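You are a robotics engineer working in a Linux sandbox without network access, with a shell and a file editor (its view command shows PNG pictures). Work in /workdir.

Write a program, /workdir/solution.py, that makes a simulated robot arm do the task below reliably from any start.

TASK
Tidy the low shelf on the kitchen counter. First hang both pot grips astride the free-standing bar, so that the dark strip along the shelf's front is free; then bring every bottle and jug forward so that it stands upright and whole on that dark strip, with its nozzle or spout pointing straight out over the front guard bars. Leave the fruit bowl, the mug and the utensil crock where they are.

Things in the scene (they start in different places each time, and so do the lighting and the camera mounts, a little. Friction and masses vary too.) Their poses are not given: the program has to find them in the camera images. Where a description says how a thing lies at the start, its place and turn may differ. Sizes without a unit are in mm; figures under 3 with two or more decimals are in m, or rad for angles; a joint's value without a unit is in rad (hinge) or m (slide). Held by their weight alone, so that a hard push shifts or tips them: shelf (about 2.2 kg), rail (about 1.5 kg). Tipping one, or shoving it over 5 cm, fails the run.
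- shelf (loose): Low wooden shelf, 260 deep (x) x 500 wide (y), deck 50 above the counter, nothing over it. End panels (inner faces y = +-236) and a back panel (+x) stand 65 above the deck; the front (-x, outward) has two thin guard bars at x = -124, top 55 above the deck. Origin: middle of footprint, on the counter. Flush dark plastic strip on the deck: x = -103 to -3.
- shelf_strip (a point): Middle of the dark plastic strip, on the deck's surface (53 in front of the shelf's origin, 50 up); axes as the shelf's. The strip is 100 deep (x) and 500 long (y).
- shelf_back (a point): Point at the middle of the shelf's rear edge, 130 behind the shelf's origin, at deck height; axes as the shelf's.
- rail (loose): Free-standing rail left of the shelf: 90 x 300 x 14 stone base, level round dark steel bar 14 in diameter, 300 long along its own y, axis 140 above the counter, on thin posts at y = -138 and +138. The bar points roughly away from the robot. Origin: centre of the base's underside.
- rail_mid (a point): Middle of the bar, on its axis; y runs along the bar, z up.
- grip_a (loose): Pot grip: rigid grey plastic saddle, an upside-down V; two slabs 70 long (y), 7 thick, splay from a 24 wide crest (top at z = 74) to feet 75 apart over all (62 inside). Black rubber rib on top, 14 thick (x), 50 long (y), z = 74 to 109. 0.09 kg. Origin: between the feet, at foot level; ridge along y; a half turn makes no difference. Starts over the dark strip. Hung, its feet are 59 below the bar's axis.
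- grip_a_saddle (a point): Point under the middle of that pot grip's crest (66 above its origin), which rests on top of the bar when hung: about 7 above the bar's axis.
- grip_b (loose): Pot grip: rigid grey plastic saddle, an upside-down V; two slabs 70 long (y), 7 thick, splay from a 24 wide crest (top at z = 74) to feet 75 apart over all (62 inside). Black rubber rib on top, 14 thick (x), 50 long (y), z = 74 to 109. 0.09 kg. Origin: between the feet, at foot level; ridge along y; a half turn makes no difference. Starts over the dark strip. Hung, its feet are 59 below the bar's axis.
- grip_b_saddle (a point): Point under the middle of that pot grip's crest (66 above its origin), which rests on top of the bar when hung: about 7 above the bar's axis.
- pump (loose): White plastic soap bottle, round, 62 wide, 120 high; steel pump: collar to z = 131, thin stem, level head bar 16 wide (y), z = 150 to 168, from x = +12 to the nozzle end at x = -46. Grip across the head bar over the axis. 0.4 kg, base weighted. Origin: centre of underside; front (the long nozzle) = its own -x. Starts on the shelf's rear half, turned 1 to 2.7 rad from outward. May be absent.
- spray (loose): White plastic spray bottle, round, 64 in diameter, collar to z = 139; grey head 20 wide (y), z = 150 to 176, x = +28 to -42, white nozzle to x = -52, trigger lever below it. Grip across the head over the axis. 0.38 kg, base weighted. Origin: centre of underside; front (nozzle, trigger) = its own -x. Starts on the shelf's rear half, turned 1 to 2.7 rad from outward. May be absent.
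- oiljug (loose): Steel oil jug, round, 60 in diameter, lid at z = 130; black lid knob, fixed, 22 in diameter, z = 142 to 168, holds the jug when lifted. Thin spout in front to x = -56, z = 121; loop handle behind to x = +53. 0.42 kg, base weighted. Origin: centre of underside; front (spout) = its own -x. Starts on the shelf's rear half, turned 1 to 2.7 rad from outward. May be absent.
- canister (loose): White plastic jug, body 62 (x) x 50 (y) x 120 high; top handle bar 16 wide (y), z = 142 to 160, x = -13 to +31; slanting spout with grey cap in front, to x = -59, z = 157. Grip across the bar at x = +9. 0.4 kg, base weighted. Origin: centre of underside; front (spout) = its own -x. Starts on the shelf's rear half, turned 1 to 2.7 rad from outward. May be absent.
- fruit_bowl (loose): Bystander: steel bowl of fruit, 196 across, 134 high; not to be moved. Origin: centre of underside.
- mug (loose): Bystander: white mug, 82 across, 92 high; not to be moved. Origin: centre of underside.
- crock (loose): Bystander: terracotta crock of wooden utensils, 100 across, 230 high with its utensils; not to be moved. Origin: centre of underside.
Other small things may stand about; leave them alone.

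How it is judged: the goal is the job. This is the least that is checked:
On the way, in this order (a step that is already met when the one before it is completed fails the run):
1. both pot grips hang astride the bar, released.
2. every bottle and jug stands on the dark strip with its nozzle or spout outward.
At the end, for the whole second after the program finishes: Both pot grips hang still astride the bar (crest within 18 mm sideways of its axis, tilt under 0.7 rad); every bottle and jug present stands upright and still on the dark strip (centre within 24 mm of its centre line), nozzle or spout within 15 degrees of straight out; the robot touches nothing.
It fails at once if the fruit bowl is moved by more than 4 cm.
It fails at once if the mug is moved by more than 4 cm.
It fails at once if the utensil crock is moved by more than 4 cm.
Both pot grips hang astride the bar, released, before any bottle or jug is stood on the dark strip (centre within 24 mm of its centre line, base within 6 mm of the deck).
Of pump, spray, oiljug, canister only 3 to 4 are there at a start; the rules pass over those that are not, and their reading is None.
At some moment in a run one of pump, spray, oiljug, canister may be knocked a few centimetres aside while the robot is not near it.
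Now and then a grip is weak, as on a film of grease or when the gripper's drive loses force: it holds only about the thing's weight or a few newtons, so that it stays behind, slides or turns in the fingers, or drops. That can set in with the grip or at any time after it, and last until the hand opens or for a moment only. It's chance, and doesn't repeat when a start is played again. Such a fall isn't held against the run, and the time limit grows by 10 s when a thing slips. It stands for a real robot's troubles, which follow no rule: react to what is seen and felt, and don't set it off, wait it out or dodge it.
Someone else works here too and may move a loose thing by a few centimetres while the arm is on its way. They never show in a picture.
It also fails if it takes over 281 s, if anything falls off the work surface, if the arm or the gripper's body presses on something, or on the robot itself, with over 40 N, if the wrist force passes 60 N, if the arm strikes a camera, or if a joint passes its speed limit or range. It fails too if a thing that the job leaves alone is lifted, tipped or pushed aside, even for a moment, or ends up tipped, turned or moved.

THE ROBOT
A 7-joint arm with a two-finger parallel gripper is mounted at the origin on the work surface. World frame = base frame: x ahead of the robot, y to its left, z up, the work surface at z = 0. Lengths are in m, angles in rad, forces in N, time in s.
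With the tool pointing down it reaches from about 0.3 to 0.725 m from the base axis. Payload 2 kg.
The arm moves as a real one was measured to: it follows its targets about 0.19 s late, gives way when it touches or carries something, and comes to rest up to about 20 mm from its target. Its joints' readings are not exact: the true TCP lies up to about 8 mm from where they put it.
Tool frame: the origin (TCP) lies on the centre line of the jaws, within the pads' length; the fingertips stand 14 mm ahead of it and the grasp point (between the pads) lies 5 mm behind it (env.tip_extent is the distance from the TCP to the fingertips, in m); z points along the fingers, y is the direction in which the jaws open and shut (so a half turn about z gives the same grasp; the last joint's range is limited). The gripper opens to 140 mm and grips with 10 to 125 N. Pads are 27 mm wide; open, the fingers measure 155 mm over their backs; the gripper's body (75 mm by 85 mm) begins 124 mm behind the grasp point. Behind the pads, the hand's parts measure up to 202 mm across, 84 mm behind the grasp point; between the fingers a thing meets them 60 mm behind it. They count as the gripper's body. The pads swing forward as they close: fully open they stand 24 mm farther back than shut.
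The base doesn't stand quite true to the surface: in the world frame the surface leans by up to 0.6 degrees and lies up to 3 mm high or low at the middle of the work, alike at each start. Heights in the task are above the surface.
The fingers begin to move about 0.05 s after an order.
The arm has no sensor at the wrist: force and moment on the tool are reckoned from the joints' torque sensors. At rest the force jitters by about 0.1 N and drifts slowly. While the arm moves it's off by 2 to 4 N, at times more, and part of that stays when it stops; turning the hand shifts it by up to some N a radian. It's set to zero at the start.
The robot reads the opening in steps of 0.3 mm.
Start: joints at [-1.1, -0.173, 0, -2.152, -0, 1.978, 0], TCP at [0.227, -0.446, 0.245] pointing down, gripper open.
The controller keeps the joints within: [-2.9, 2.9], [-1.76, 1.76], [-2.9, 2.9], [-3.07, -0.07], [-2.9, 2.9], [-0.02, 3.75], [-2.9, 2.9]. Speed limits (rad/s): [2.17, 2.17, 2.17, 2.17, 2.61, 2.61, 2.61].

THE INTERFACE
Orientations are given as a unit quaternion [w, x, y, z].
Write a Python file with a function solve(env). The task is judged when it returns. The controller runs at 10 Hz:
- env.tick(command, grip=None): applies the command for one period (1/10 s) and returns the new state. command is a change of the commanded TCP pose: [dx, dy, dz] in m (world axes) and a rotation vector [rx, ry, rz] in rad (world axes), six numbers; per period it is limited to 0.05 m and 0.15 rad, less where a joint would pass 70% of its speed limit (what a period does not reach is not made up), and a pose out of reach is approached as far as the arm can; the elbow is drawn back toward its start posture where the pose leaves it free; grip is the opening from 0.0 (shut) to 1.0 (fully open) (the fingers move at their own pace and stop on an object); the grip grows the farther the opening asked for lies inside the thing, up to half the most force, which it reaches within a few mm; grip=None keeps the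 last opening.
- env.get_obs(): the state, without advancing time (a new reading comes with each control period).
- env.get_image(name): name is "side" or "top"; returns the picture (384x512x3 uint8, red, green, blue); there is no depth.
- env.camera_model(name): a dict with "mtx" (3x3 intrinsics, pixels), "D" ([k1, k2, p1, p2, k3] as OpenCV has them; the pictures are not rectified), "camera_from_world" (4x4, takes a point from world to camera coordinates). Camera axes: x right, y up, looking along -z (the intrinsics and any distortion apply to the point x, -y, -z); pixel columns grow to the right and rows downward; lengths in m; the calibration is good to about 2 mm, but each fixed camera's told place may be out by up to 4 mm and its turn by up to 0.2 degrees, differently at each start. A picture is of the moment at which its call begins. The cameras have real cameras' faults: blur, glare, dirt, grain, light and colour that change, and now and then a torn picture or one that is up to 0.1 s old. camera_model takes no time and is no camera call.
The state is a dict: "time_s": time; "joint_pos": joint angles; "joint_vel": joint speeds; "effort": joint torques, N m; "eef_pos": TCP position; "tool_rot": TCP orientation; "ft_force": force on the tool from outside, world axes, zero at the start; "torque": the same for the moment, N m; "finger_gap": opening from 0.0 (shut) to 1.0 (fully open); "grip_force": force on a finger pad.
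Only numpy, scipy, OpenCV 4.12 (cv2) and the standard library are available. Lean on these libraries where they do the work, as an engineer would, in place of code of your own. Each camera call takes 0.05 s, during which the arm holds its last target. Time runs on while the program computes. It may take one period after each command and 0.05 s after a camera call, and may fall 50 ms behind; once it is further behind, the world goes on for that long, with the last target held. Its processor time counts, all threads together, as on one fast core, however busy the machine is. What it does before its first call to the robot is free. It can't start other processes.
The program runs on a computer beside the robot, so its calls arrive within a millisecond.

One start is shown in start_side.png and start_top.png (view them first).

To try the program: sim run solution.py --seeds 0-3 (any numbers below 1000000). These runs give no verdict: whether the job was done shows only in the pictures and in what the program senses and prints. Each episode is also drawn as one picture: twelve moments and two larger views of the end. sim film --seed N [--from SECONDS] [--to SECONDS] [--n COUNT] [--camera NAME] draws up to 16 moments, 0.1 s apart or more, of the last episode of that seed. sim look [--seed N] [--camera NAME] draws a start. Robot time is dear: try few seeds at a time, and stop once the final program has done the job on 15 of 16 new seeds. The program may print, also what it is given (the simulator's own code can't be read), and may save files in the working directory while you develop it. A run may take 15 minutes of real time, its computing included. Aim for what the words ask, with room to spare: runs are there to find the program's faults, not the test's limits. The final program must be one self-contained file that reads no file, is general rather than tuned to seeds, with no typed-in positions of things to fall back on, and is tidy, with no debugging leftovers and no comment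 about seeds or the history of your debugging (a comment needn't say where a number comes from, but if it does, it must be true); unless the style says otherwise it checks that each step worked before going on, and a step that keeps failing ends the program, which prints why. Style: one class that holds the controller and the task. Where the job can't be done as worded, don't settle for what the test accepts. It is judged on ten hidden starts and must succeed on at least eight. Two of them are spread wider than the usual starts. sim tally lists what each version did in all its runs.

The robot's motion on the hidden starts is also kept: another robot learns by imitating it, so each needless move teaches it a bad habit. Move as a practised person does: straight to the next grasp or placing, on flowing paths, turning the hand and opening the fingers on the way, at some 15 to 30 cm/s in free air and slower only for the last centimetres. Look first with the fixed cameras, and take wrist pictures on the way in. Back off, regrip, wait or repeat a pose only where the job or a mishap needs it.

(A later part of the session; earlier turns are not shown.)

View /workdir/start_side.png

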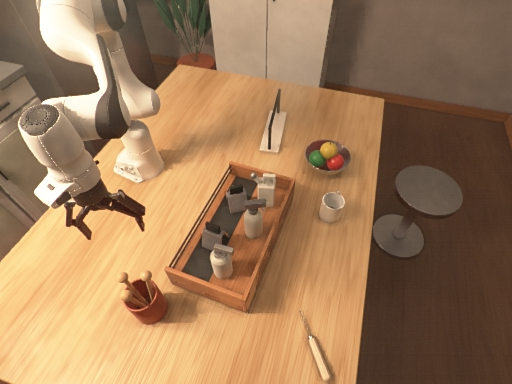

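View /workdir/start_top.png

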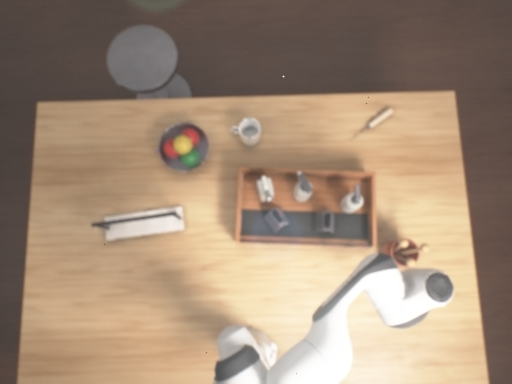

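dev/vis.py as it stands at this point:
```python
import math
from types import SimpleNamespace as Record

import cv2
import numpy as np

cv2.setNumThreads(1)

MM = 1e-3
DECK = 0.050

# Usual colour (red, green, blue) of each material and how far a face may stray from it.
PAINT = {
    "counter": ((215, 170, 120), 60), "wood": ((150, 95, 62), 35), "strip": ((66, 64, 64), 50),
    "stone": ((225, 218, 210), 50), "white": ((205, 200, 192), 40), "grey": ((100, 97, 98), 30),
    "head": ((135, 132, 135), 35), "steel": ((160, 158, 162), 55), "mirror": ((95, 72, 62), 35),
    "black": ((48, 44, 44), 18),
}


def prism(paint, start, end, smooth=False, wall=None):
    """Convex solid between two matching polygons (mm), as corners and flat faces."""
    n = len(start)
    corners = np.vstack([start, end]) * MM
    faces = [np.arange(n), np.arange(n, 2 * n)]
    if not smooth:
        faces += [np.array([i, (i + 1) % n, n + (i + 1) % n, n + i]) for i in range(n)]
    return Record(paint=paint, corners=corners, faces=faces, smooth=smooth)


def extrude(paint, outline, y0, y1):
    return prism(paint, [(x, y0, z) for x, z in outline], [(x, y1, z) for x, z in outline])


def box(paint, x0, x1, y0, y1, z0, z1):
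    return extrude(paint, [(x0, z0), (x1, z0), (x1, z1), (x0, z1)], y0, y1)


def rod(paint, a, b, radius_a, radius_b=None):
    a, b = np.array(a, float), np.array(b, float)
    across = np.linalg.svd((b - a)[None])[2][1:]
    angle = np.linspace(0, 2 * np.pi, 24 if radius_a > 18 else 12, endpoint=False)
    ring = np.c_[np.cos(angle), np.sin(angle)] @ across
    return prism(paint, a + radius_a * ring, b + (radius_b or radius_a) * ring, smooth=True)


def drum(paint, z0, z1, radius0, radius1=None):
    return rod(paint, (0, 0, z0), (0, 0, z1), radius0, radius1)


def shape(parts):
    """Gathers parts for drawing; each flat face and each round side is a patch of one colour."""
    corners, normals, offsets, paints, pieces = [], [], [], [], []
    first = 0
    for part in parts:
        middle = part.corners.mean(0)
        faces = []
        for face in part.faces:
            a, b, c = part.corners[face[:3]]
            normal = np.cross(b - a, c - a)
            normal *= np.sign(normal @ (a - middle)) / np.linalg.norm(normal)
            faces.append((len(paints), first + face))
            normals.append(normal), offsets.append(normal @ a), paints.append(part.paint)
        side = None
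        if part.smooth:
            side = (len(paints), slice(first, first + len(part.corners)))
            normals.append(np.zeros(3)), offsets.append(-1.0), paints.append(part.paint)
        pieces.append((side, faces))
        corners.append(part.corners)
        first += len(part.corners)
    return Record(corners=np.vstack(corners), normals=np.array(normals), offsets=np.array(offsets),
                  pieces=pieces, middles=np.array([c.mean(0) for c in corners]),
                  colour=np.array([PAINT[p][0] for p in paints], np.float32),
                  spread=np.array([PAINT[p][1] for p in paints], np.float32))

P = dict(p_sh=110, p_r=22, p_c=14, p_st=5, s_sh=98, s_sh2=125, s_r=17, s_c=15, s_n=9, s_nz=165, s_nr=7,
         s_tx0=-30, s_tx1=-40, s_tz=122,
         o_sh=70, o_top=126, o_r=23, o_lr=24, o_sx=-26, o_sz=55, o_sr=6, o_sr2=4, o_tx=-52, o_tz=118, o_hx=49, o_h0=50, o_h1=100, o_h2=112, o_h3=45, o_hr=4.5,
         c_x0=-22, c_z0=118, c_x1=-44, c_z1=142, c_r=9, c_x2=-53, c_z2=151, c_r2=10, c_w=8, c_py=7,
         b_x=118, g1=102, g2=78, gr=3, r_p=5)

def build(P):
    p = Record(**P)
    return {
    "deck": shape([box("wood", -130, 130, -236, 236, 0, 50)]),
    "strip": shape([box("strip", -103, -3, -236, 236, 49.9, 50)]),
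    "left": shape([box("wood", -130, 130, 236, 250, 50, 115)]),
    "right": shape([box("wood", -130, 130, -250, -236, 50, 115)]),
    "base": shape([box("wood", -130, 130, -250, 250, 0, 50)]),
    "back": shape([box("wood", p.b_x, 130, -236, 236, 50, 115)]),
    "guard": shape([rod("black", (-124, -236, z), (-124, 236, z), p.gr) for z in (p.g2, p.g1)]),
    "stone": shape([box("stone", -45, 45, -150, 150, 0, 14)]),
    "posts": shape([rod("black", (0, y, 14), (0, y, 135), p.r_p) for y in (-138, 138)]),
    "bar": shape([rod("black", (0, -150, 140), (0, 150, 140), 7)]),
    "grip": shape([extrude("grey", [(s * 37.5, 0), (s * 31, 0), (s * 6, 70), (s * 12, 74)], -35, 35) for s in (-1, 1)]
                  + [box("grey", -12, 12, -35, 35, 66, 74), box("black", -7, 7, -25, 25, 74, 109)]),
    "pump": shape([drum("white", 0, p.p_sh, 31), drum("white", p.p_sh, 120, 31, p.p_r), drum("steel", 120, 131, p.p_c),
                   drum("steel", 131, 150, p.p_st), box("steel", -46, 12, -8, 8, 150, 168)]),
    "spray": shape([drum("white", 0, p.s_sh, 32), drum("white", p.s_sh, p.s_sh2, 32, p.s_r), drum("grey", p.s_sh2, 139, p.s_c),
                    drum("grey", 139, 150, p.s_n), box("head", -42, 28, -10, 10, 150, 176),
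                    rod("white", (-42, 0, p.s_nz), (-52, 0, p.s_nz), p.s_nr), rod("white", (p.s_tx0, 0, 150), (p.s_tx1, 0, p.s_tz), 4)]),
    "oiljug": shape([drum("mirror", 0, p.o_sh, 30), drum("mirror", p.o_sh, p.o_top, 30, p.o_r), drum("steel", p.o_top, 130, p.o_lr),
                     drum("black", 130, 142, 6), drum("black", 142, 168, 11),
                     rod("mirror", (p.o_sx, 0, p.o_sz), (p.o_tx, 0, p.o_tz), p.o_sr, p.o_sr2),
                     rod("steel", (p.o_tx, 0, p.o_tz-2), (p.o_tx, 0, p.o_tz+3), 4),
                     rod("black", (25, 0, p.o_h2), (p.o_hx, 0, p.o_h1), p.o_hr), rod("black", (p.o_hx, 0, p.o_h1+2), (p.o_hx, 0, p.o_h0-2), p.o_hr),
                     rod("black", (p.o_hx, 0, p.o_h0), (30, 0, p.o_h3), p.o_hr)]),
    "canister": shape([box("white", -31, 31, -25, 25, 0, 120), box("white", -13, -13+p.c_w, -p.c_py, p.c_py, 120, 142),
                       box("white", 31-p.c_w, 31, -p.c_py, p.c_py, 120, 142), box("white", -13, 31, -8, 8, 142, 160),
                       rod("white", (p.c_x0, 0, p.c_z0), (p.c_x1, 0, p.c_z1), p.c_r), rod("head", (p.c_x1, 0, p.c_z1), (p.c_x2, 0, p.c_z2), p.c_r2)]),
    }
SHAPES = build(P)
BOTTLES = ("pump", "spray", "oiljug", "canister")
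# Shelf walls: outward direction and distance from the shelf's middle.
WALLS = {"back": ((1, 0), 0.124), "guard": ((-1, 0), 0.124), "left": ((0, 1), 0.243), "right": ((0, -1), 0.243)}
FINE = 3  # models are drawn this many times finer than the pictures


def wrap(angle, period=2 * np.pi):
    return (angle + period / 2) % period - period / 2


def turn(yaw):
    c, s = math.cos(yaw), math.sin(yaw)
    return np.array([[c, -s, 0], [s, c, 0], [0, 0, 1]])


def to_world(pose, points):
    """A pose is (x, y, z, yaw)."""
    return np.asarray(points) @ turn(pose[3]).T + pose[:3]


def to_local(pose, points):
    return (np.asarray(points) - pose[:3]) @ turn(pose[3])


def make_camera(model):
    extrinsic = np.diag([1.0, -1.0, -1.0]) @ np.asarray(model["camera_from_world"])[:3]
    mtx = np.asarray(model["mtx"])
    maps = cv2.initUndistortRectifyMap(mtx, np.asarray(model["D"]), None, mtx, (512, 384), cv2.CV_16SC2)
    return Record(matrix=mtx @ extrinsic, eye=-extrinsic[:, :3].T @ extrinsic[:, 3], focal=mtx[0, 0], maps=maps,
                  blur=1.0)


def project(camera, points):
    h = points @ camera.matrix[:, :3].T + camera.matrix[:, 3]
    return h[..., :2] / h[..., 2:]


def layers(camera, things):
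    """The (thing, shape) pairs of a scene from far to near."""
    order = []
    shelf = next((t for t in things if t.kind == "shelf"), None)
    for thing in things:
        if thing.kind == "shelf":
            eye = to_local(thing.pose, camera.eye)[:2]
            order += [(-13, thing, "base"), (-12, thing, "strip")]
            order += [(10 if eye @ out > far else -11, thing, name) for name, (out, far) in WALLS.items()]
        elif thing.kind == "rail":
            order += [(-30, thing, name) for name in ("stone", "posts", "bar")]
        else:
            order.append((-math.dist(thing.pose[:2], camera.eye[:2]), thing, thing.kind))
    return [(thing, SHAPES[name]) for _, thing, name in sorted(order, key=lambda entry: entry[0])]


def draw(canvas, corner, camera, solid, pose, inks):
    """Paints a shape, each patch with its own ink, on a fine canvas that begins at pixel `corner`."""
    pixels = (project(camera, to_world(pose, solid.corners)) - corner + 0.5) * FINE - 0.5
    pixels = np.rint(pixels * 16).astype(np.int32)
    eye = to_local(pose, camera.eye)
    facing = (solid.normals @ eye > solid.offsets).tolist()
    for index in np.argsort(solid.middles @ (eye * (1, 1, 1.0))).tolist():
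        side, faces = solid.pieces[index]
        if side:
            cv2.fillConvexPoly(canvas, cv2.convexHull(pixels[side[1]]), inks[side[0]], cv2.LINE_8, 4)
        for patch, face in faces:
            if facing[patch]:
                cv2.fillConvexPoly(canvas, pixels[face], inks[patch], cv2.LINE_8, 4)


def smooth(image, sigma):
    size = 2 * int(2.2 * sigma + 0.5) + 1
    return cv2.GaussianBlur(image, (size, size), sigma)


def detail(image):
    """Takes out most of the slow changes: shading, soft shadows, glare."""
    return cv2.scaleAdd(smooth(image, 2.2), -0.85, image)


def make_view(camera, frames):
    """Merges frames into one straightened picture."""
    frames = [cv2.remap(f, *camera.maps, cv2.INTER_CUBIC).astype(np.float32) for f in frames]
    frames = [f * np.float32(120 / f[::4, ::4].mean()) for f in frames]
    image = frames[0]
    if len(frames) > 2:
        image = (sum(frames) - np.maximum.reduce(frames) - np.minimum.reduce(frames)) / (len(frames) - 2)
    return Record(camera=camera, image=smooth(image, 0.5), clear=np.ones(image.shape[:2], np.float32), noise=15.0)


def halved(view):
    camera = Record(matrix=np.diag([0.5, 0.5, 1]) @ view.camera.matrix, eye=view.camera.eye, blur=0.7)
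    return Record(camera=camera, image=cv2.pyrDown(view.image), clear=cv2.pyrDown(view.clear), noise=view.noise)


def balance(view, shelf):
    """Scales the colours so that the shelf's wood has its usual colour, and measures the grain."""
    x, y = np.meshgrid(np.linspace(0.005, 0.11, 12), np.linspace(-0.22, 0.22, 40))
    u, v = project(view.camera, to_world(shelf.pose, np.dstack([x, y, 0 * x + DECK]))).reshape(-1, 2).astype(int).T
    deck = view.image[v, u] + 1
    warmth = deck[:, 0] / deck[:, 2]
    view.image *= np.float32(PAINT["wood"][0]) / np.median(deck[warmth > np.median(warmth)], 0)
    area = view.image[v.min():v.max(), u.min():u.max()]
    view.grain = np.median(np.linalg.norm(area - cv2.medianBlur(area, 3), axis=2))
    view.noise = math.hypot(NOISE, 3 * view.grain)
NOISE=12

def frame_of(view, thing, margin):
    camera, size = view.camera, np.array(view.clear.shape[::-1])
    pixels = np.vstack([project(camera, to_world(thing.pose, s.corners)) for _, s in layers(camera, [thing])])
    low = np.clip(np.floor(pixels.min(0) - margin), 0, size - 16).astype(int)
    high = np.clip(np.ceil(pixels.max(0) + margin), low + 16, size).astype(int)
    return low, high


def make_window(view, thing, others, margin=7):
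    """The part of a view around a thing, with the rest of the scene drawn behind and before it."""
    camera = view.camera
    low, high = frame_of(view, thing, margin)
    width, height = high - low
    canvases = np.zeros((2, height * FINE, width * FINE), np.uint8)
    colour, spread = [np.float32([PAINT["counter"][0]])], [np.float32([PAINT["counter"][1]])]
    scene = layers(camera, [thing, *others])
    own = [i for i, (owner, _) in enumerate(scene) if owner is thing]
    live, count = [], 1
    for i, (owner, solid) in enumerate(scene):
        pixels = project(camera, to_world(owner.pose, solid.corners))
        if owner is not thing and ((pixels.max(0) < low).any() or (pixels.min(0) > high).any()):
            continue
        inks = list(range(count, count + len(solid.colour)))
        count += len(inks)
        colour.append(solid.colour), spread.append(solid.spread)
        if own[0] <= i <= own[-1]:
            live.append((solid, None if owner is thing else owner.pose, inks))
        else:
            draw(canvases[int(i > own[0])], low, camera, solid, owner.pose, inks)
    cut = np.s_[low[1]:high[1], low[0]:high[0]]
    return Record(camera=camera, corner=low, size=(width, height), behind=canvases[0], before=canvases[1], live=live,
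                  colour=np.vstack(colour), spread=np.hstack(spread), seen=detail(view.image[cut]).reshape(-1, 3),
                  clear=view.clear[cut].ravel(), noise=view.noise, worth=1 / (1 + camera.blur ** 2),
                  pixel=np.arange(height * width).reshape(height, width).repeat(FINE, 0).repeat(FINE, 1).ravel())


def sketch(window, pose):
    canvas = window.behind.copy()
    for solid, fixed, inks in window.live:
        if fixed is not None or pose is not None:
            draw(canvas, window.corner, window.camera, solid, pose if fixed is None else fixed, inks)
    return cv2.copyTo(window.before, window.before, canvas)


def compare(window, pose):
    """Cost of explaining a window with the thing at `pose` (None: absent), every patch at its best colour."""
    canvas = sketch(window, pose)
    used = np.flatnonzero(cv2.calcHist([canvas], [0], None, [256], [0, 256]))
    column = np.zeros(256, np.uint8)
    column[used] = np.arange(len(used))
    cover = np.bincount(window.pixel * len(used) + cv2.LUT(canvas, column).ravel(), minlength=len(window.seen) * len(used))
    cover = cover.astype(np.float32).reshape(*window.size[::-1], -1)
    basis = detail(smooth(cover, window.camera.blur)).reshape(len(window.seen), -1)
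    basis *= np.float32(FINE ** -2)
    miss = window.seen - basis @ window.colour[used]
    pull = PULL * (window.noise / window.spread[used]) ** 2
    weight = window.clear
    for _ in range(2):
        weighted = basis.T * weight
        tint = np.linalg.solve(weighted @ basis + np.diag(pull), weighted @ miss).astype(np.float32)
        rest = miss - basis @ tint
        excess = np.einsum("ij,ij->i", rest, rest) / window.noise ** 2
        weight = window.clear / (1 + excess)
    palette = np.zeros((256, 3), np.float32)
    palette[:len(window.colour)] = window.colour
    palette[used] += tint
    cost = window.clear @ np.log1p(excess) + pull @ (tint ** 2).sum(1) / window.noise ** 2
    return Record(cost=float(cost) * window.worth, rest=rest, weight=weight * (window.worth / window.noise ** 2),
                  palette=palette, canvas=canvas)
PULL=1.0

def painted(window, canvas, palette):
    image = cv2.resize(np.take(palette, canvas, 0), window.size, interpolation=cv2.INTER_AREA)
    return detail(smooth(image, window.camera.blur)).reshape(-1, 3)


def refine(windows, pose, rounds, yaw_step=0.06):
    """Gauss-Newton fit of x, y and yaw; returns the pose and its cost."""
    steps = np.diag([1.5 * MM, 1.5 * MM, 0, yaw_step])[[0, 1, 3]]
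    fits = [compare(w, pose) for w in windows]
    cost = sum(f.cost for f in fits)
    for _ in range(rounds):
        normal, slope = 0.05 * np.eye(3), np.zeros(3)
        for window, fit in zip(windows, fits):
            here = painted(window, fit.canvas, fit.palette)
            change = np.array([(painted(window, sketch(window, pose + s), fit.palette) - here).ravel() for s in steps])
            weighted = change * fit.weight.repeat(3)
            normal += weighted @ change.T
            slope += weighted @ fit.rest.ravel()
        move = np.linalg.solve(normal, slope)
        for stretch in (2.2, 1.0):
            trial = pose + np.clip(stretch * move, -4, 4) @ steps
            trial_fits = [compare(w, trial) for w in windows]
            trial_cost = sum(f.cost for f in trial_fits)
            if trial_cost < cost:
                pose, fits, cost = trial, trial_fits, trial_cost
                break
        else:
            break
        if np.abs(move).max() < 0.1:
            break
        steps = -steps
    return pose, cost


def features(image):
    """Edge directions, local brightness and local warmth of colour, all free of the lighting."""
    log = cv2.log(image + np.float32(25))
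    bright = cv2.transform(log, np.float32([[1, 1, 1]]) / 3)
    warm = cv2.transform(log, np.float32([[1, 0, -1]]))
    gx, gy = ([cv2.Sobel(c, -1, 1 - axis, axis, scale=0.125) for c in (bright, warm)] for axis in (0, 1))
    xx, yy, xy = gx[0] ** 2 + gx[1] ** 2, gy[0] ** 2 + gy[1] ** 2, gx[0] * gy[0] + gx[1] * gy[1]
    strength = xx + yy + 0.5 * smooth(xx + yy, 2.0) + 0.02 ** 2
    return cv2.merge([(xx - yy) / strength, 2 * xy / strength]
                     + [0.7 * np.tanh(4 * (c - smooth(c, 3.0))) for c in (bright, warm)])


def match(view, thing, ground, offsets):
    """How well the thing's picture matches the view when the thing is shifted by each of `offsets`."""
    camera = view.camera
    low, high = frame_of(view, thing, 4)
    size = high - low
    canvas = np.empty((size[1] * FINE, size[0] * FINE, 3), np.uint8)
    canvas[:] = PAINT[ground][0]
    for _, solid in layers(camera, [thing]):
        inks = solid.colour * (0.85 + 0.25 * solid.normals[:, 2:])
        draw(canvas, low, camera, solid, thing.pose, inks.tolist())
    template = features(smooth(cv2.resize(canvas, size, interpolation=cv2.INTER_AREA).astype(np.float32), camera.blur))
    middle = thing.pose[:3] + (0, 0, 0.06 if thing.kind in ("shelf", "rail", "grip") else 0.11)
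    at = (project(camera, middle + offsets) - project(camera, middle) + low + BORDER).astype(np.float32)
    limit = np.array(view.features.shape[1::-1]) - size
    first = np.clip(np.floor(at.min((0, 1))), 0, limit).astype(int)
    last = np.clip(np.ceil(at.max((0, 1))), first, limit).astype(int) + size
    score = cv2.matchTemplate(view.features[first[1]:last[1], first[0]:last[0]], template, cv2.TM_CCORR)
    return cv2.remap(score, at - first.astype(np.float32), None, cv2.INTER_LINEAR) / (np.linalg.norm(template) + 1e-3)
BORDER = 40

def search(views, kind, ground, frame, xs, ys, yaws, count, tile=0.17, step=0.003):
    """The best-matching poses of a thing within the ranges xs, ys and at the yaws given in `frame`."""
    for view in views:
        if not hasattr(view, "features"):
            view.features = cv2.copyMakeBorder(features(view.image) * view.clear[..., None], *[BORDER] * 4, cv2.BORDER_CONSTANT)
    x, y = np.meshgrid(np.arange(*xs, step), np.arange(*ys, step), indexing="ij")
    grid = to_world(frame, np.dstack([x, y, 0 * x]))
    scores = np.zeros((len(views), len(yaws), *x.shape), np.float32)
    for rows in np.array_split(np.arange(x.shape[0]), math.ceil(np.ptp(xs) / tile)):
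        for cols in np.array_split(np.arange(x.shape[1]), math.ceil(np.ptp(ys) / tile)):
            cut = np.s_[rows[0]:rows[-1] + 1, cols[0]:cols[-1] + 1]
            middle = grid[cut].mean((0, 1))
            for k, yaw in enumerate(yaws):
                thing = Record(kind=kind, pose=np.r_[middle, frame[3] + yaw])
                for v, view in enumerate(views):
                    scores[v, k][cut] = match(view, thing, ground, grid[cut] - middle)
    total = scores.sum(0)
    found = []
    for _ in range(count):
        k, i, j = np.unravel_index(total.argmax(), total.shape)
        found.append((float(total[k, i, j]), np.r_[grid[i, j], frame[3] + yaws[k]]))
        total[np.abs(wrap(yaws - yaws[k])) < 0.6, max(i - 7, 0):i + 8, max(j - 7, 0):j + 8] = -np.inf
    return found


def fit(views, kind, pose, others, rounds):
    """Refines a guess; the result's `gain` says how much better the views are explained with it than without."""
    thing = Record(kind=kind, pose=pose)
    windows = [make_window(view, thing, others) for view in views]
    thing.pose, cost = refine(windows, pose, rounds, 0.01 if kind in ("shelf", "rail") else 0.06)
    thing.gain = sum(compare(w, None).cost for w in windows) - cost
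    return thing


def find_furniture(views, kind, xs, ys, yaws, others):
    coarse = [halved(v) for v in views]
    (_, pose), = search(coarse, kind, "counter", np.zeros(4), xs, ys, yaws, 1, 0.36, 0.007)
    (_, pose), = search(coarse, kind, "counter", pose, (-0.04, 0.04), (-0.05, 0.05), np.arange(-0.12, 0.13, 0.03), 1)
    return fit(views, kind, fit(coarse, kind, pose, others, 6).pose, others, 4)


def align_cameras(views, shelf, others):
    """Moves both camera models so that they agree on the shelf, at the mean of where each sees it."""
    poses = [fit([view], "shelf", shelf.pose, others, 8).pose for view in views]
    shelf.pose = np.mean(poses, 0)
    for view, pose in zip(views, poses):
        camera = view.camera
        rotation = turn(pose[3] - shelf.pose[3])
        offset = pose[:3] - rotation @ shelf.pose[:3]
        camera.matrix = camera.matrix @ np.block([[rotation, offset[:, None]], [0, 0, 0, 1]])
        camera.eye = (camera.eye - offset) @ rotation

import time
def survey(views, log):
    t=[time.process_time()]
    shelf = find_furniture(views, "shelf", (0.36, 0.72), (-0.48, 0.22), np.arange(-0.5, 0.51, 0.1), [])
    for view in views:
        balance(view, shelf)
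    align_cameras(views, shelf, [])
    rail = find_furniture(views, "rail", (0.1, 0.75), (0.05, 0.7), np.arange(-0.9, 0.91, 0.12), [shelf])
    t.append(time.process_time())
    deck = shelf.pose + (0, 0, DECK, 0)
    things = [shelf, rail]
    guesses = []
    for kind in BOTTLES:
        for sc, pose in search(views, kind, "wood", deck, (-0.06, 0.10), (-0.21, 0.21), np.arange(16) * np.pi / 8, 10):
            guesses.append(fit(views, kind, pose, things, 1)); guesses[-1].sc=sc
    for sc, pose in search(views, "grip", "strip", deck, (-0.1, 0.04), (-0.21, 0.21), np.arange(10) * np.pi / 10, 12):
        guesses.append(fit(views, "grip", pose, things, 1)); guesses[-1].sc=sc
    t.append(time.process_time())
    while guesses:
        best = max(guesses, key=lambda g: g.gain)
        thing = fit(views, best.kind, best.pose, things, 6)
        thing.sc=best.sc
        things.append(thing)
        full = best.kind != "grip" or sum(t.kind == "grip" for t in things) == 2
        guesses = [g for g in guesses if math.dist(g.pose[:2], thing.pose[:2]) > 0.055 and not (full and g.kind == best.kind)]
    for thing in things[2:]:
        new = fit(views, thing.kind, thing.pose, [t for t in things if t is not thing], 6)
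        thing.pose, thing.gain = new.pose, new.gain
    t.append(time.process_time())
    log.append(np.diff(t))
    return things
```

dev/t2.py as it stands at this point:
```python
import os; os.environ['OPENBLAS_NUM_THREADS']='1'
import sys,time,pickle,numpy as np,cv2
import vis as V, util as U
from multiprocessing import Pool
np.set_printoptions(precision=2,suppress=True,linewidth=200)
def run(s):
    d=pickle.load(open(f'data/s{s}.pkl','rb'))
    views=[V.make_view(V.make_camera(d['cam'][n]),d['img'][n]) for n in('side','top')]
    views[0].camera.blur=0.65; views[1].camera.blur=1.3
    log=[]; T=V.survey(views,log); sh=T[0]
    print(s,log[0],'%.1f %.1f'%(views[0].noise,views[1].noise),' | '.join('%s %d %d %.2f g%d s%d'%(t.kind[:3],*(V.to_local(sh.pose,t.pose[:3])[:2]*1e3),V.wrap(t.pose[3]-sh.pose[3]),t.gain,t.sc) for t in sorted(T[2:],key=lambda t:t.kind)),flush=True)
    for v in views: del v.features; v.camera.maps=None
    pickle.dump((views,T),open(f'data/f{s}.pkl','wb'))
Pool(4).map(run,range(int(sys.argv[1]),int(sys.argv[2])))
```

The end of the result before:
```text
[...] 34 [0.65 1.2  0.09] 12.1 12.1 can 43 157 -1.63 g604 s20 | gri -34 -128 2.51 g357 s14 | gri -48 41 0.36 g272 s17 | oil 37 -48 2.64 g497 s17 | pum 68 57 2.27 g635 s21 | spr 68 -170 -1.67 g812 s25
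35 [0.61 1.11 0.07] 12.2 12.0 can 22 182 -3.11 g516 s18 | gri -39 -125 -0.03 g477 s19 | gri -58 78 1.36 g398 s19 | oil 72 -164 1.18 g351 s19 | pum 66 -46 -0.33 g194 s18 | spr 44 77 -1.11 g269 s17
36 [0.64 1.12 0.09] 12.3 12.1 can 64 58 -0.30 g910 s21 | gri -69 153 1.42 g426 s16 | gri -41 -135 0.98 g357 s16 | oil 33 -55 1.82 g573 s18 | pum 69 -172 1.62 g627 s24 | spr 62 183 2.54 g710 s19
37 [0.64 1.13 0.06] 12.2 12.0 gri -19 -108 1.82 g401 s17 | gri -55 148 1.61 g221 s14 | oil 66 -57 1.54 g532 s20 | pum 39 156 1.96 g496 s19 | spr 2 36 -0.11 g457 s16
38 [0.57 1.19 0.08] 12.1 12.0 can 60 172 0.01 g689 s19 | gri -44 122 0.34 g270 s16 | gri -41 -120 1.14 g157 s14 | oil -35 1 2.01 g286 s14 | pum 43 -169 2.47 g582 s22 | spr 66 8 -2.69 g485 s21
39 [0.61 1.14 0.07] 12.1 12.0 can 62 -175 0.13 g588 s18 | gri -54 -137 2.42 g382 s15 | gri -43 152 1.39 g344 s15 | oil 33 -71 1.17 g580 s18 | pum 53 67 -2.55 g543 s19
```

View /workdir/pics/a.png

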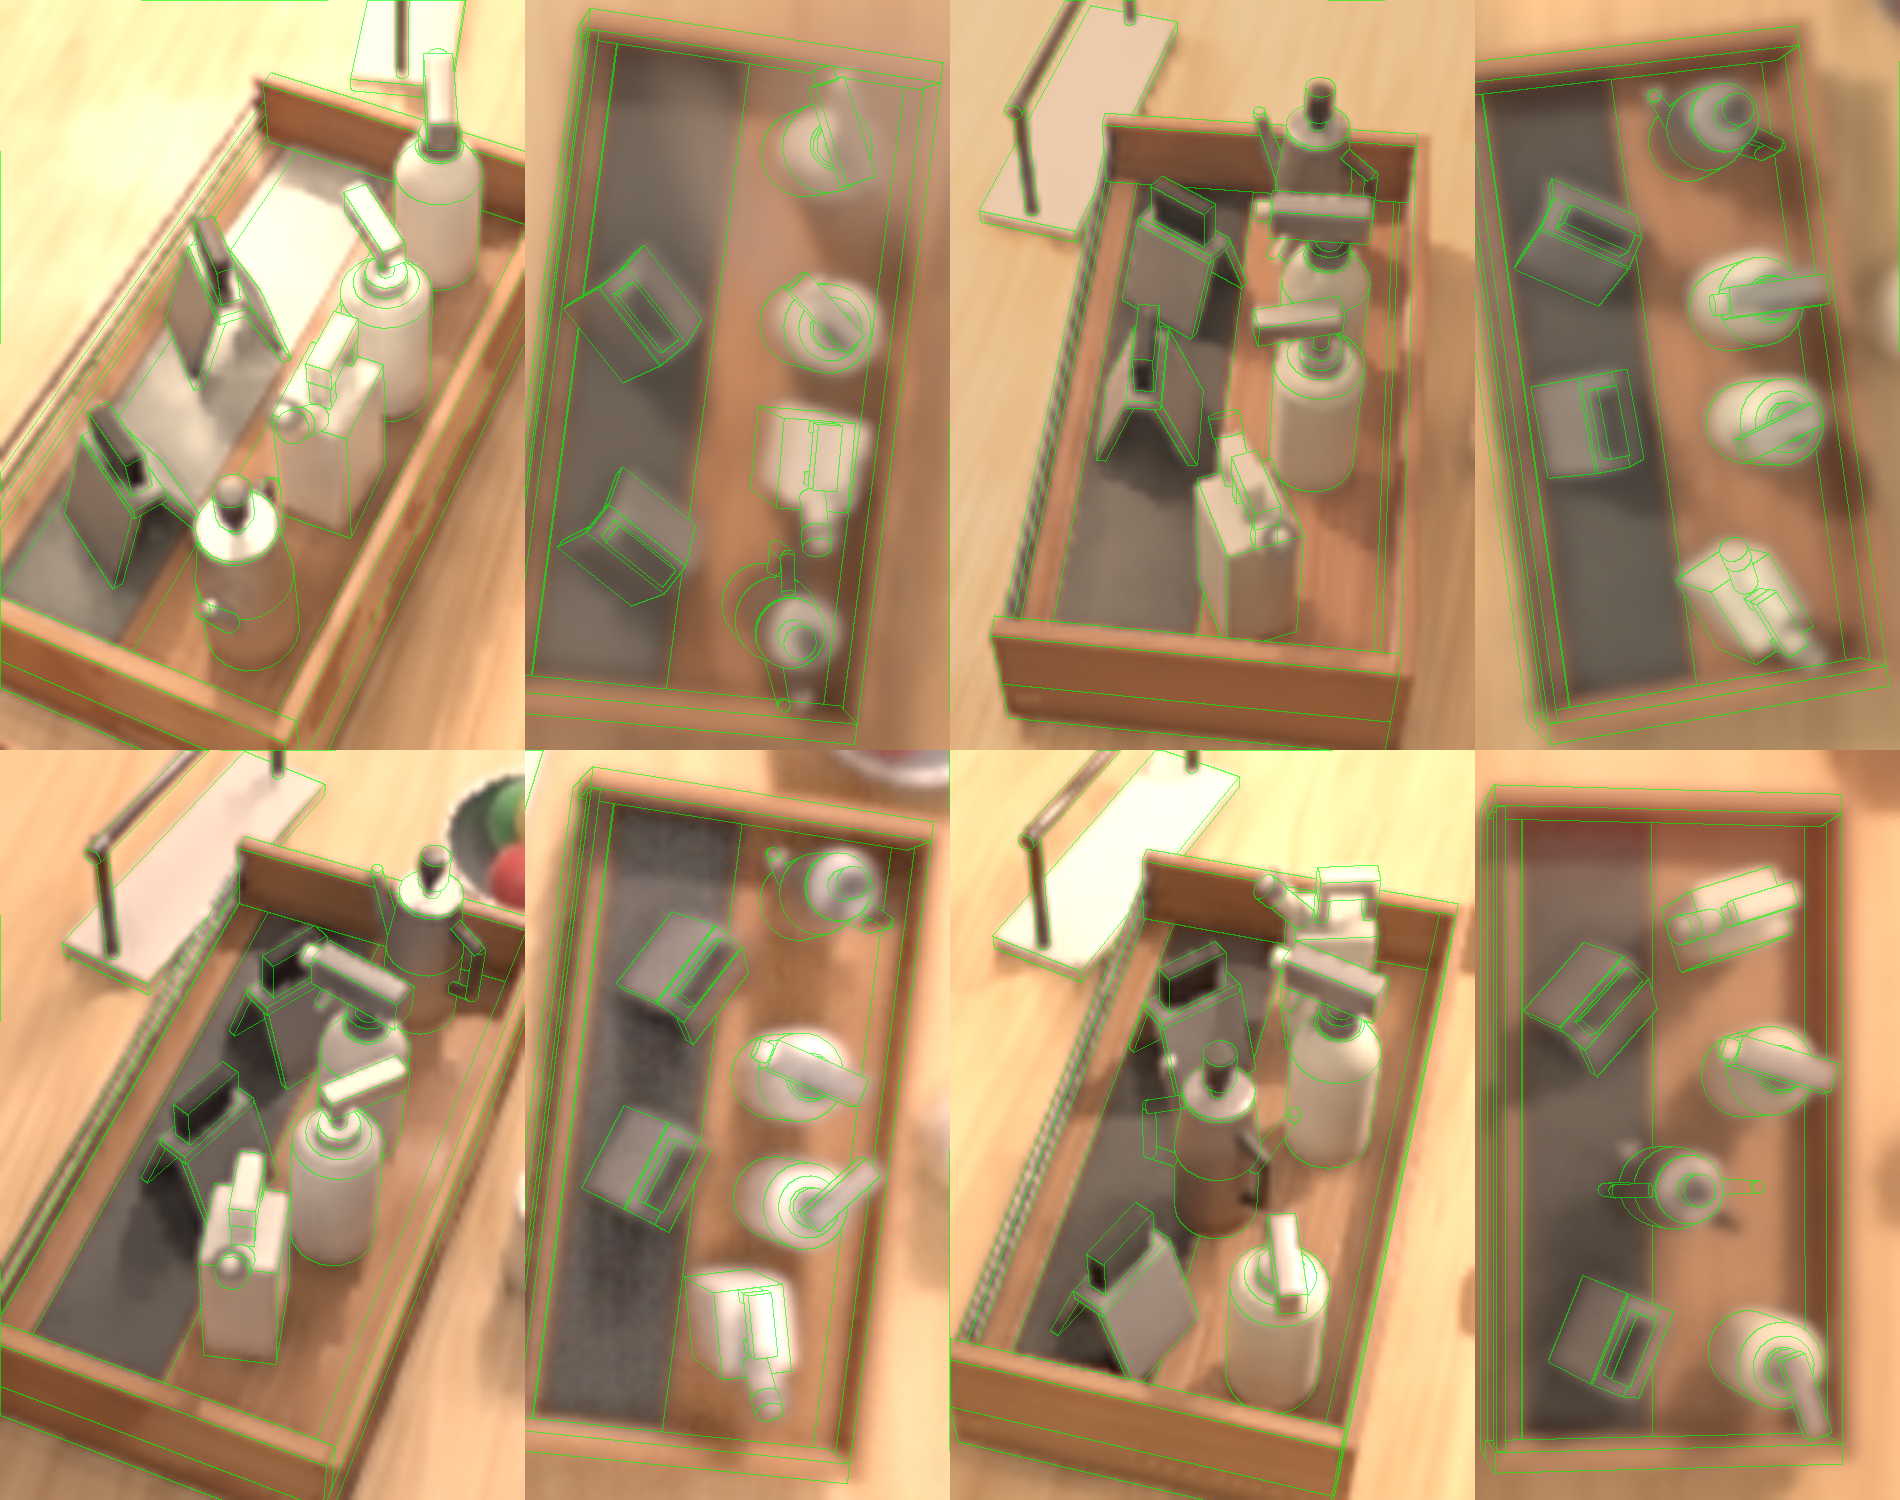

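```bash
cd /workdir; python3 - <<'E'
s=open('dev/vis.py').read()
s=s.replace('''    for thing in things[2:]:
        new = fit(views, thing.kind, thing.pose, [t for t in things if t is not thing], 6)
''','''    align_cameras(views, shelf, things[1:])
    for thing in things[2:]:
        new = sweep(views, thing.kind, thing.pose, [t for t in things if t is not thing])
''')
s=s.replace('''    poses = [fit([view], "shelf", shelf.pose, others, 8).pose for view in views]
''','''    poses = [fit([view], "shelf", shelf.pose if others else fit([halved(view)], "shelf", shelf.pose, others, 6).pose, others, 8).pose for view in views]
''')
s+='''

def sweep(views, kind, pose, others):
    """Fits a thing whose place is about known, trying every turn."""
    first = fit(views, kind, pose, others, 4)
    windows = [make_window(view, first, others, 10) for view in views]
    poses = [first.pose + (0, 0, 0, a) for a in np.arange(0, np.pi if kind == "grip" else 2 * np.pi, np.pi / 14)]
    cost = np.array([sum(compare(w, p).cost for w in windows) for p in poses])
    dips = [i for i in np.argsort(cost) if i and cost[i] <= min(cost[i - 1], cost[(i + 1) % len(cost)])]
    tries = [fit(views, kind, poses[i], others, 5) for i in [0, *dips[:2]]]
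    tries.sort(key=lambda t: -t.gain)
    tries[0].sc = min([tries[0].gain-t.gain for t in tries if abs(wrap(t.pose[3]-tries[0].pose[3]))>.3]+[999])
    return tries[0]
'''
s=s.replace("thing.pose, thing.gain = new.pose, new.gain","thing.pose, thing.gain, thing.sc = new.pose, new.gain, new.sc")
s=s.replace('''rod("black", (-124, -236, z)''','''rod("rod", (-124, -236, z)''').replace('''    "black": ((48''','''    "rod": ((80, 70, 65), 50), "black": ((48''')
s=s.replace('rod("black", (0, y, 14)','rod("rod", (0, y, 14)').replace('rod("black", (0, -150','rod("rod", (0, -150')
s=s.replace("pieces=pieces,","pieces=pieces, paints=paints,")
open('dev/vis.py','w').write(s)
E
python3 dev/t2.py 0 40| sort -n
cat > dev/tune.py <<'E'
import os; os.environ['OPENBLAS_NUM_THREADS']='1'
import sys,time,pickle,numpy as np,cv2
import vis as V
from multiprocessing import Pool
D=[pickle.load(open(f'data/f{s}.pkl','rb')) for s in range(40)]
def cost(kind,refit=False):
    c=0
    for views,T in D:
        for t in T:
            if t.kind==kind:
                o=[x for x in T if x is not t]
                f=V.fit(views,kind,t.pose,o,3 if refit else 0); t.pose=f.pose; c-=f.gain
    return c
def tune(a):
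    kind,keys=a; P=dict(V.P)
    for step in (4,2,2,1,1):
        V.SHAPES=V.build(P); best=cost(kind,True)
        for k in keys:
            for sg in(1,-1):
                n=0
                while True:
                    Q=dict(P);Q[k]+=sg*step*(0.5 if abs(V.P[k])<12 else 1)
                    if Q[k]*V.P[k]<=0: break
                    V.SHAPES=V.build(Q); c=cost(kind)
                    if c<best: best,P=c,Q;n+=1
                    else:break
                if n:break
        print(kind,round(best),{k:P[k] for k in keys},flush=True)
for vi in (0,1):
    for b in ((.5,.6,.7,.8),(1.1,1.2,1.3,1.4,1.5,1.6))[vi]:
        r=[]
        for views,T in D:
            v=views[vi];o=v.camera.blur;v.camera.blur=b;w=V.make_window(v,T[0],T[1:]);r.append(V.compare(w,T[0].pose).cost/w.worth);v.camera.blur=o
        print(vi,b,round(np.mean(r)),np.round(r[:12]))
Pool(4).map(tune,[(k,[x for x in V.P if x.startswith(k[0]+'_')]) for k in ('oiljug','spray','canister','pump','rail')]+[('shelf',['b_x','g1','g2','gr'])],1)
E
time python3 dev/tune.py
```

```text
0 [0.74 1.27 0.82] 12.2 12.0 can 64 -49 1.62 g457 s85 | gri -46 -126 1.03 g272 s165 | gri -63 37 0.80 g336 s251 | oil 60 -165 1.71 g418 s22 | pum 62 46 -0.68 g485 s178 | spr 47 174 -1.10 g439 s63
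1 [0.67 1.15 0.6 ] 12.3 12.0 can 27 -170 2.02 g612 s64 | gri -58 -23 0.05 g428 s388 | gri -48 114 1.02 g348 s289 | oil 49 180 -0.44 g304 s62 | pum 64 -44 0.19 g319 s154 | spr 64 48 -0.00 g432 s142
2 [0.72 1.2  0.59] 12.2 12.4 can 30 -140 1.81 g893 s164 | gri -41 -37 2.80 g275 s224 | gri -32 111 2.60 g216 s201 | oil 49 183 -0.34 g306 s49 | pum 60 -46 -2.28 g574 s274 | spr 46 46 -0.26 g618 s281
3 [0.67 1.21 0.63] 12.3 12.0 can 41 154 0.33 g432 s181 | gri -34 -159 2.73 g506 s459 | gri -50 91 2.40 g244 s214 | oil 1 -43 -0.61 g401 s44 | pum 72 -170 1.93 g324 s129 | spr 68 41 -0.27 g557 s171
4 [0.73 1.22 0.49] 13.3 12.0 gri -23 111 0.29 g369 s293 | gri -38 -105 0.86 g364 s345 | oil 74 58 2.05 g226 s18 | pum 61 179 -3.02 g501 s161 | spr 65 -60 -1.99 g305 s117
5 [0.7  1.27 0.44] 12.2 12.0 gri -4 159 2.95 g364 s279 | gri -38 -109 0.66 g343 s340 | oil 68 -50 2.36 g498 s24 | pum -21 57 -0.44 g522 s156 | spr 57 -162 -0.80 g692 s182
6 [0.7  1.2  0.45] 12.4 12.5 can 30 -136 -0.37 g651 s252 | gri -58 120 0.12 g415 s394 | gri -61 -14 1.39 g270 s229 | oil 69 140 2.38 g448 s94 | pum 40 21 1.48 g500 s133
7 [0.67 1.18 0.4 ] 12.1 12.0 can 44 171 -0.41 g847 s222 | gri -54 70 1.82 g311 s261 | gri -47 -111 2.59 g269 s270 | pum 61 -176 1.98 g579 s222 | spr 59 -59 2.28 g517 s210
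8 [0.66 1.2  0.55] 12.2 12.5 can 52 70 -3.04 g709 s243 | gri -47 97 2.45 g449 s323 | gri -57 -79 -0.08 g499 s999 | oil 58 -83 -2.71 g445 s144 | pum 55 160 2.03 g633 s259 | spr 66 -169 -1.98 g859 s194
9 [0.72 1.23 0.58] 12.2 12.2 can 44 61 -0.65 g328 s153 | gri -46 -91 0.16 g570 s409 | gri -51 132 2.42 g424 s270 | oil 64 -167 2.25 g496 s40 | pum 54 -50 -0.98 g434 s172 | spr 55 182 -1.39 g139 s15
10 [0.73 1.18 0.54] 12.1 12.0 can -18 18 -2.96 g443 s206 | gri -40 -169 -0.05 g259 s181 | gri -45 131 1.32 g110 s119 | oil 68 -163 2.52 g448 s37 | pum 57 168 0.30 g350 s96 | spr 60 -39 1.26 g288 s121
11 [0.69 1.25 0.59] 12.2 12.0 can 56 170 3.12 g549 s135 | gri -37 115 1.23 g465 s454 | gri -43 -106 1.42 g310 s999 | oil 67 -166 1.92 g237 s94 | pum 57 -44 0.83 g328 s154 | spr 54 61 2.06 g340 s108
12 [0.67 1.19 0.44] 12.1 12.0 can 70 169 -1.45 g787 s35 | gri -35 66 -0.09 g455 s434 | gri -16 -102 0.48 g384 s319 | pum 69 65 -1.96 g741 s155 | spr 72 -171 -1.27 g862 s119
13 [0.7  1.21 0.45] 12.1 12.2 can 45 170 2.02 g510 s174 | gri -57 27 -0.08 g199 s234 | gri -70 145 0.19 g165 s163 | oil 52 -98 2.64 g683 s103 | pum 66 14 1.27 g512 s258
14 [0.66 1.21 0.6 ] 12.1 12.0 can -46 28 1.56 g951 s43 | gri -65 -172 1.33 g324 s326 | gri -28 141 1.67 g326 s999 | oil 33 20 -1.41 g423 s34 | pum 51 -138 2.26 g325 s173 | spr 70 173 -1.80 g544 s61
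15 [0.59 1.13 0.39] 12.0 12.0 gri -55 -56 0.36 g275 s256 | gri -60 93 -0.03 g148 s157 | oil 7 -161 0.89 g753 s155 | pum 63 6 -2.15 g487 s119 | spr 45 158 0.17 g422 s143
16 [0.75 1.21 0.67] 12.1 12.1 can 35 74 0.15 g965 s273 | gri -65 131 0.31 g392 s384 | gri -47 -11 2.34 g368 s999 | oil -31 -161 0.81 g245 s33 | pum 34 159 -1.56 g568 s149 | spr 67 -79 -2.74 g698 s196
17 [0.7  1.25 0.66] 12.7 12.0 can 39 -87 -2.53 g474 s180 | gri -26 36 1.99 g642 s392 | gri -44 -174 2.52 g292 s268 | oil 54 174 -2.20 g301 s39 | pum 68 62 1.99 g386 s107 | spr 72 -170 -2.63 g425 s186
18 [0.68 1.21 0.58] 12.2 12.1 can 53 -59 -0.29 g524 s198 | gri -59 -85 1.35 g348 s999 | gri -52 138 2.23 g308 s215 | oil 27 -157 1.98 g471 s41 | pum 52 162 2.02 g413 s115 | spr 51 38 0.56 g522 s186
19 [0.7  1.17 0.54] 12.1 12.0 can 24 170 0.49 g690 s213 | gri -51 99 2.34 g299 s999 | gri -46 -95 0.33 g219 s231 | oil 34 -175 0.93 g437 s76 | pum 52 -44 0.52 g466 s82
20 [0.66 1.15 0.59] 12.3 12.0 can 8 25 0.08 g779 s287 | gri -51 -160 2.85 g326 s999 | gri -52 125 2.71 g299 s272 | oil 63 159 -2.33 g356 s99 | pum -2 -75 -1.79 g717 s132 | spr 57 -157 1.04 g674 s199
21 [0.69 1.17 0.69] 12.7 12.0 can -1 -155 -2.75 g172 s42 | gri -37 105 2.54 g178 s152 | gri -51 -43 0.60 g99 s104 | oil 76 -74 -2.05 g315 s56 | pum 45 182 2.51 g247 s75 | spr 24 17 -3.08 g340 s234
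22 [0.66 1.18 0.61] 12.2 12.1 can 48 -163 -0.79 g792 s241 | gri -33 54 0.11 g491 s461 | gri -37 -89 1.61 g286 s256 | oil 39 161 1.25 g463 s43 | pum 70 44 -2.12 g582 s210 | spr 59 -55 1.25 g591 s97
23 [0.71 1.2  0.59] 12.2 12.0 can 46 166 0.34 g667 s193 | gri -58 56 1.46 g460 s364 | gri -36 -185 -0.03 g403 s999 | oil 11 -50 1.91 g513 s74 | pum 74 -170 1.59 g550 s234 | spr 52 36 -1.48 g644 s80
24 [0.64 1.16 0.57] 12.1 12.0 can 39 -165 -2.64 g346 s212 | gri -60 -52 1.32 g262 s999 | gri -43 95 2.45 g178 s138 | oil 61 163 1.57 g283 s5 | spr 46 -21 -0.71 g255 s10
25 [0.66 1.16 0.43] 12.1 12.1 can 67 -174 -1.70 g694 s102 | gri -52 -128 2.90 g399 s999 | gri 35 39 2.18 g237 s999 | oil 19 160 -2.77 g504 s15 | pum 66 -59 -2.17 g566 s128
26 [0.68 1.16 0.41] 12.1 12.0 can 66 -82 0.84 g495 s102 | gri -36 59 2.88 g376 s283 | gri -44 -156 2.70 g298 s270 | pum 8 148 2.62 g595 s77 | spr 70 42 -1.68 g540 s167
27 [0.67 1.19 0.6 ] 12.5 12.1 can 67 -78 -0.11 g762 s290 | gri -27 -147 2.81 g262 s233 | gri -39 68 2.75 g231 s200 | oil 59 43 1.83 g325 s35 | pum 57 163 -2.35 g523 s97 | spr 69 -166 -2.08 g413 s138
28 [0.67 1.25 0.66] 12.2 12.1 can 40 -163 -0.07 g986 s232 | gri -49 -91 0.38 g392 s327 | gri -35 57 1.35 g314 s222 | oil 68 54 1.09 g433 s90 | pum -19 165 -2.93 g765 s135 | spr 62 -54 0.43 g848 s220
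29 [0.71 1.21 0.43] 12.1 12.0 can 46 -171 -2.42 g479 s249 | gri -49 -113 2.01 g258 s214 | gri -17 100 1.23 g177 s135 | pum 64 -37 -1.56 g309 s136 | spr 75 167 -2.36 g477 s118
30 [0.7  1.24 0.73] 12.1 12.1 can 28 -154 3.00 g662 s147 | gri 9 -95 2.06 g76 s12 | gri -34 89 0.72 g477 s439 | oil 56 -41 2.62 g443 s60 | pum 70 56 2.17 g393 s81 | spr 65 172 -0.66 g537 s164
31 [0.73 1.23 0.43] 12.1 12.3 can 55 158 1.18 g383 s74 | gri -36 31 0.21 g435 s350 | gri -37 -107 2.71 g237 s220 | pum 70 -180 -1.46 g380 s95 | spr -52 125 -2.57 g637 s105
32 [0.63 1.16 0.41] 12.2 12.1 gri -57 -138 2.14 g278 s262 | gri -47 70 2.84 g266 s999 | oil 4 -55 2.63 g633 s13 | pum 63 46 -1.83 g538 s217 | spr 58 -177 2.78 g349 s150
33 [0.66 1.19 0.44] 12.1 12.0 can 43 68 -1.26 g408 s68 | gri -58 70 0.46 g232 s999 | gri -45 -79 0.97 g177 s999 | oil 21 -163 1.47 g491 s65 | pum 66 -59 1.02 g334 s158
34 [0.64 1.22 0.54] 12.1 12.1 can 43 157 -1.62 g600 s68 | gri -34 -128 2.52 g363 s999 | gri -48 41 0.36 g278 s262 | oil 37 -48 2.65 g494 s68 | pum 69 56 2.26 g633 s188 | spr 67 -170 -1.67 g811 s136
35 [0.64 1.16 0.54] 12.2 12.0 can 22 182 -3.11 g472 s205 | gri -39 -126 -0.03 g466 s384 | gri -57 78 1.36 g400 s999 | oil 72 -165 1.18 g344 s116 | pum 67 -46 -0.32 g200 s56 | spr 44 77 -1.11 g273 s96
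36 [0.67 1.18 0.56] 12.3 12.1 can 64 58 -0.32 g900 s231 | gri -69 153 1.44 g416 s337 | gri -41 -135 0.99 g358 s363 | oil 33 -56 1.81 g574 s71 | pum 68 -172 1.63 g641 s216 | spr 62 183 2.53 g708 s223
37 [0.68 1.19 0.4 ] 12.2 12.0 gri -19 -110 1.85 g392 s319 | gri -55 148 1.62 g226 s999 | oil 66 -57 1.54 g531 s44 | pum 38 155 1.96 g503 s64 | spr 2 36 -0.10 g462 s113
38 [0.65 1.16 0.51] 12.1 12.0 can 60 171 0.10 g735 s226 | gri -44 122 0.34 g264 s217 | gri -42 -120 1.14 g153 s153 | oil -35 1 2.01 g290 s33 | pum 42 -170 2.49 g579 s221 | spr 66 8 -2.68 g507 s170
39 [0.66 1.23 0.51] 12.1 12.0 can 63 -175 0.14 g588 s167 | gri -54 -137 2.43 g378 s339 | gri -42 152 1.39 g341 s999 | oil 33 -70 1.17 g567 s156 | pum 53 67 -2.56 g539 s156
0 0.5 12203 [27250.  8450. 16463. 14893. 13565. 15213. 14196. 12368. 10312. 16192.
 11411. 16590.]
0 0.6 12004 [26996.  8225. 16137. 14603. 13428. 15067. 13961. 12212. 10048. 15986.
 11267. 16428.]
0 0.7 11962 [26896.  8184. 16034. 14506. 13435. 15061. 13920. 12194. 10024. 15913.
 11235. 16457.]
0 0.8 12018 [26894.  8250. 16077. 14546. 13532. 15139. 14006. 12253. 10129. 15936.
 11265. 16602.]
1 1.1 6944 [ 7424.  7091. 12077.  7112.  5083.  4345.  6133.  7037. 10524.  5251.
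  5030.  3005.]
1 1.2 6814 [ 7313.  6939. 11850.  6982.  5015.  4238.  6038.  6936. 10358.  5163.
  4947.  2930.]
1 1.3 6746 [ 7244.  6853. 11729.  6913.  4979.  4191.  5999.  6884. 10287.  5122.
  4912.  2891.]
1 1.4 6704 [ 7185.  6791. 11651.  6872.  4955.  4168.  5983.  6857. 10264.  5102.
  4900.  2863.]
1 1.5 6685 [ 7137.  6753. 11610.  6854.  4941.  4169.  5985.  6849. 10283.  5102.
  4907.  2846.]
1 1.6 6693 [ 7087.  6743. 11610.  6860.  4939.  4194.  6001.  6871. 10388.  5133.
  4948.  2823.]
pump -19386 {'p_sh': 110, 'p_r': 26, 'p_c': 18, 'p_st': 5}
pump -19868 {'p_sh': 108, 'p_r': 24, 'p_c': 16, 'p_st': 5}
spray -18011 {'s_sh': 98, 's_sh2': 125, 's_r': 21, 's_c': 15, 's_n': 3.0, 's_nz': 165, 's_nr': 7, 's_tx0': -22, 's_tx1': -36, 's_tz': 122}
canister -22434 {'c_x0': -22, 'c_z0': 118, 'c_x1': -44, 'c_z1': 142, 'c_r': 9, 'c_x2': -53, 'c_z2': 155, 'c_r2': 10, 'c_w': 32.0, 'c_py': 7}
pump -20037 {'p_sh': 108, 'p_r': 24, 'p_c': 16, 'p_st': 5}
oiljug -15215 {'o_sh': 74, 'o_top': 126, 'o_r': 23, 'o_lr': 24, 'o_sx': -26, 'o_sz': 51, 'o_sr': 6, 'o_sr2': 4, 'o_tx': -52, 'o_tz': 118, 'o_hx': 49, 'o_h0': 50, 'o_h1': 96, 'o_h2': 108, 'o_h3': 45, 'o_hr': 4.5}
pump -20067 {'p_sh': 108, 'p_r': 25, 'p_c': 16, 'p_st': 5}
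spray -18210 {'s_sh': 98, 's_sh2': 125, 's_r': 21, 's_c': 15, 's_n': 4.0, 's_nz': 167, 's_nr': 6.0, 's_tx0': -28, 's_tx1': -36, 's_tz': 122}
pump -20087 {'p_sh': 107, 'p_r': 25, 'p_c': 17, 'p_st': 5}
canister -22820 {'c_x0': -22, 'c_z0': 120, 'c_x1': -42, 'c_z1': 144, 'c_r': 8.0, 'c_x2': -51, 'c_z2': 157, 'c_r2': 9.0, 'c_w': 32.0, 'c_py': 8.0}
rail -80614 {'r_p': 5}
rail -80784 {'r_p': 5}
rail -80860 {'r_p': 5}
oiljug -15259 {'o_sh': 70, 'o_top': 126, 'o_r': 25, 'o_lr': 24, 'o_sx': -26, 'o_sz': 51, 'o_sr': 7.0, 'o_sr2': 4, 'o_tx': -52, 'o_tz': 118, 'o_hx': 49, 'o_h0': 52, 'o_h1': 96, 'o_h2': 108, 'o_h3': 43, 'o_hr': 4.5}
spray -18272 {'s_sh': 98, 's_sh2': 125, 's_r': 21, 's_c': 15, 's_n': 3.0, 's_nz': 167, 's_nr': 6.0, 's_tx0': -28, 's_tx1': -36, 's_tz': 122}
rail -80859 {'r_p': 5}
canister -23056 {'c_x0': -22, 'c_z0': 120, 'c_x1': -42, 'c_z1': 146, 'c_r': 8.0, 'c_x2': -51, 'c_z2': 159, 'c_r2': 9.0, 'c_w': 32.0, 'c_py': 8.0}
rail -80860 {'r_p': 5}
spray -18291 {'s_sh': 98, 's_sh2': 125, 's_r': 21, 's_c': 15, 's_n': 3.0, 's_nz': 167, 's_nr': 6.0, 's_tx0': -27, 's_tx1': -36, 's_tz': 122}
canister -23427 {'c_x0': -21, 'c_z0': 118, 'c_x1': -42, 'c_z1': 148, 'c_r': 8.0, 'c_x2': -49, 'c_z2': 159, 'c_r2': 9.0, 'c_w': 32.0, 'c_py': 8.0}
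oiljug -15294 {'o_sh': 70, 'o_top': 126, 'o_r': 25, 'o_lr': 24, 'o_sx': -26, 'o_sz': 51, 'o_sr': 7.0, 'o_sr2': 4, 'o_tx': -52, 'o_tz': 118, 'o_hx': 49, 'o_h0': 52, 'o_h1': 96, 'o_h2': 108, 'o_h3': 43, 'o_hr': 4.5}
spray -18293 {'s_sh': 98, 's_sh2': 125, 's_r': 21, 's_c': 15, 's_n': 3.0, 's_nz': 167, 's_nr': 6.0, 's_tx0': -27, 's_tx1': -36, 's_tz': 122}
canister -23539 {'c_x0': -21, 'c_z0': 118, 'c_x1': -42, 'c_z1': 148, 'c_r': 8.0, 'c_x2': -49, 'c_z2': 159, 'c_r2': 9.0, 'c_w': 32.0, 'c_py': 8.0}
oiljug -15397 {'o_sh': 70, 'o_top': 126, 'o_r': 25, 'o_lr': 23, 'o_sx': -25, 'o_sz': 51, 'o_sr': 7.0, 'o_sr2': 4.5, 'o_tx': -51, 'o_tz': 117, 'o_hx': 48, 'o_h0': 52, 'o_h1': 96, 'o_h2': 107, 'o_h3': 43, 'o_hr': 4.5}
oiljug -15483 {'o_sh': 70, 'o_top': 127, 'o_r': 25, 'o_lr': 23, 'o_sx': -26, 'o_sz': 52, 'o_sr': 6.5, 'o_sr2': 5.0, 'o_tx': -51, 'o_tz': 117, 'o_hx': 48, 'o_h0': 52, 'o_h1': 96, 'o_h2': 107, 'o_h3': 42, 'o_hr': 4.5}
shelf -278603 {'b_x': 118, 'g1': 106, 'g2': 78, 'gr': 3}
shelf -280677 {'b_x': 120, 'g1': 106, 'g2': 78, 'gr': 3}
shelf -281008 {'b_x': 118, 'g1': 106, 'g2': 78, 'gr': 3}
shelf -281273 {'b_x': 117, 'g1': 105, 'g2': 77, 'gr': 3}
shelf -281975 {'b_x': 117, 'g1': 105, 'g2': 77, 'gr': 3}

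real	2m17.362s
user	3m1.885s
sys	0m4.135s
```

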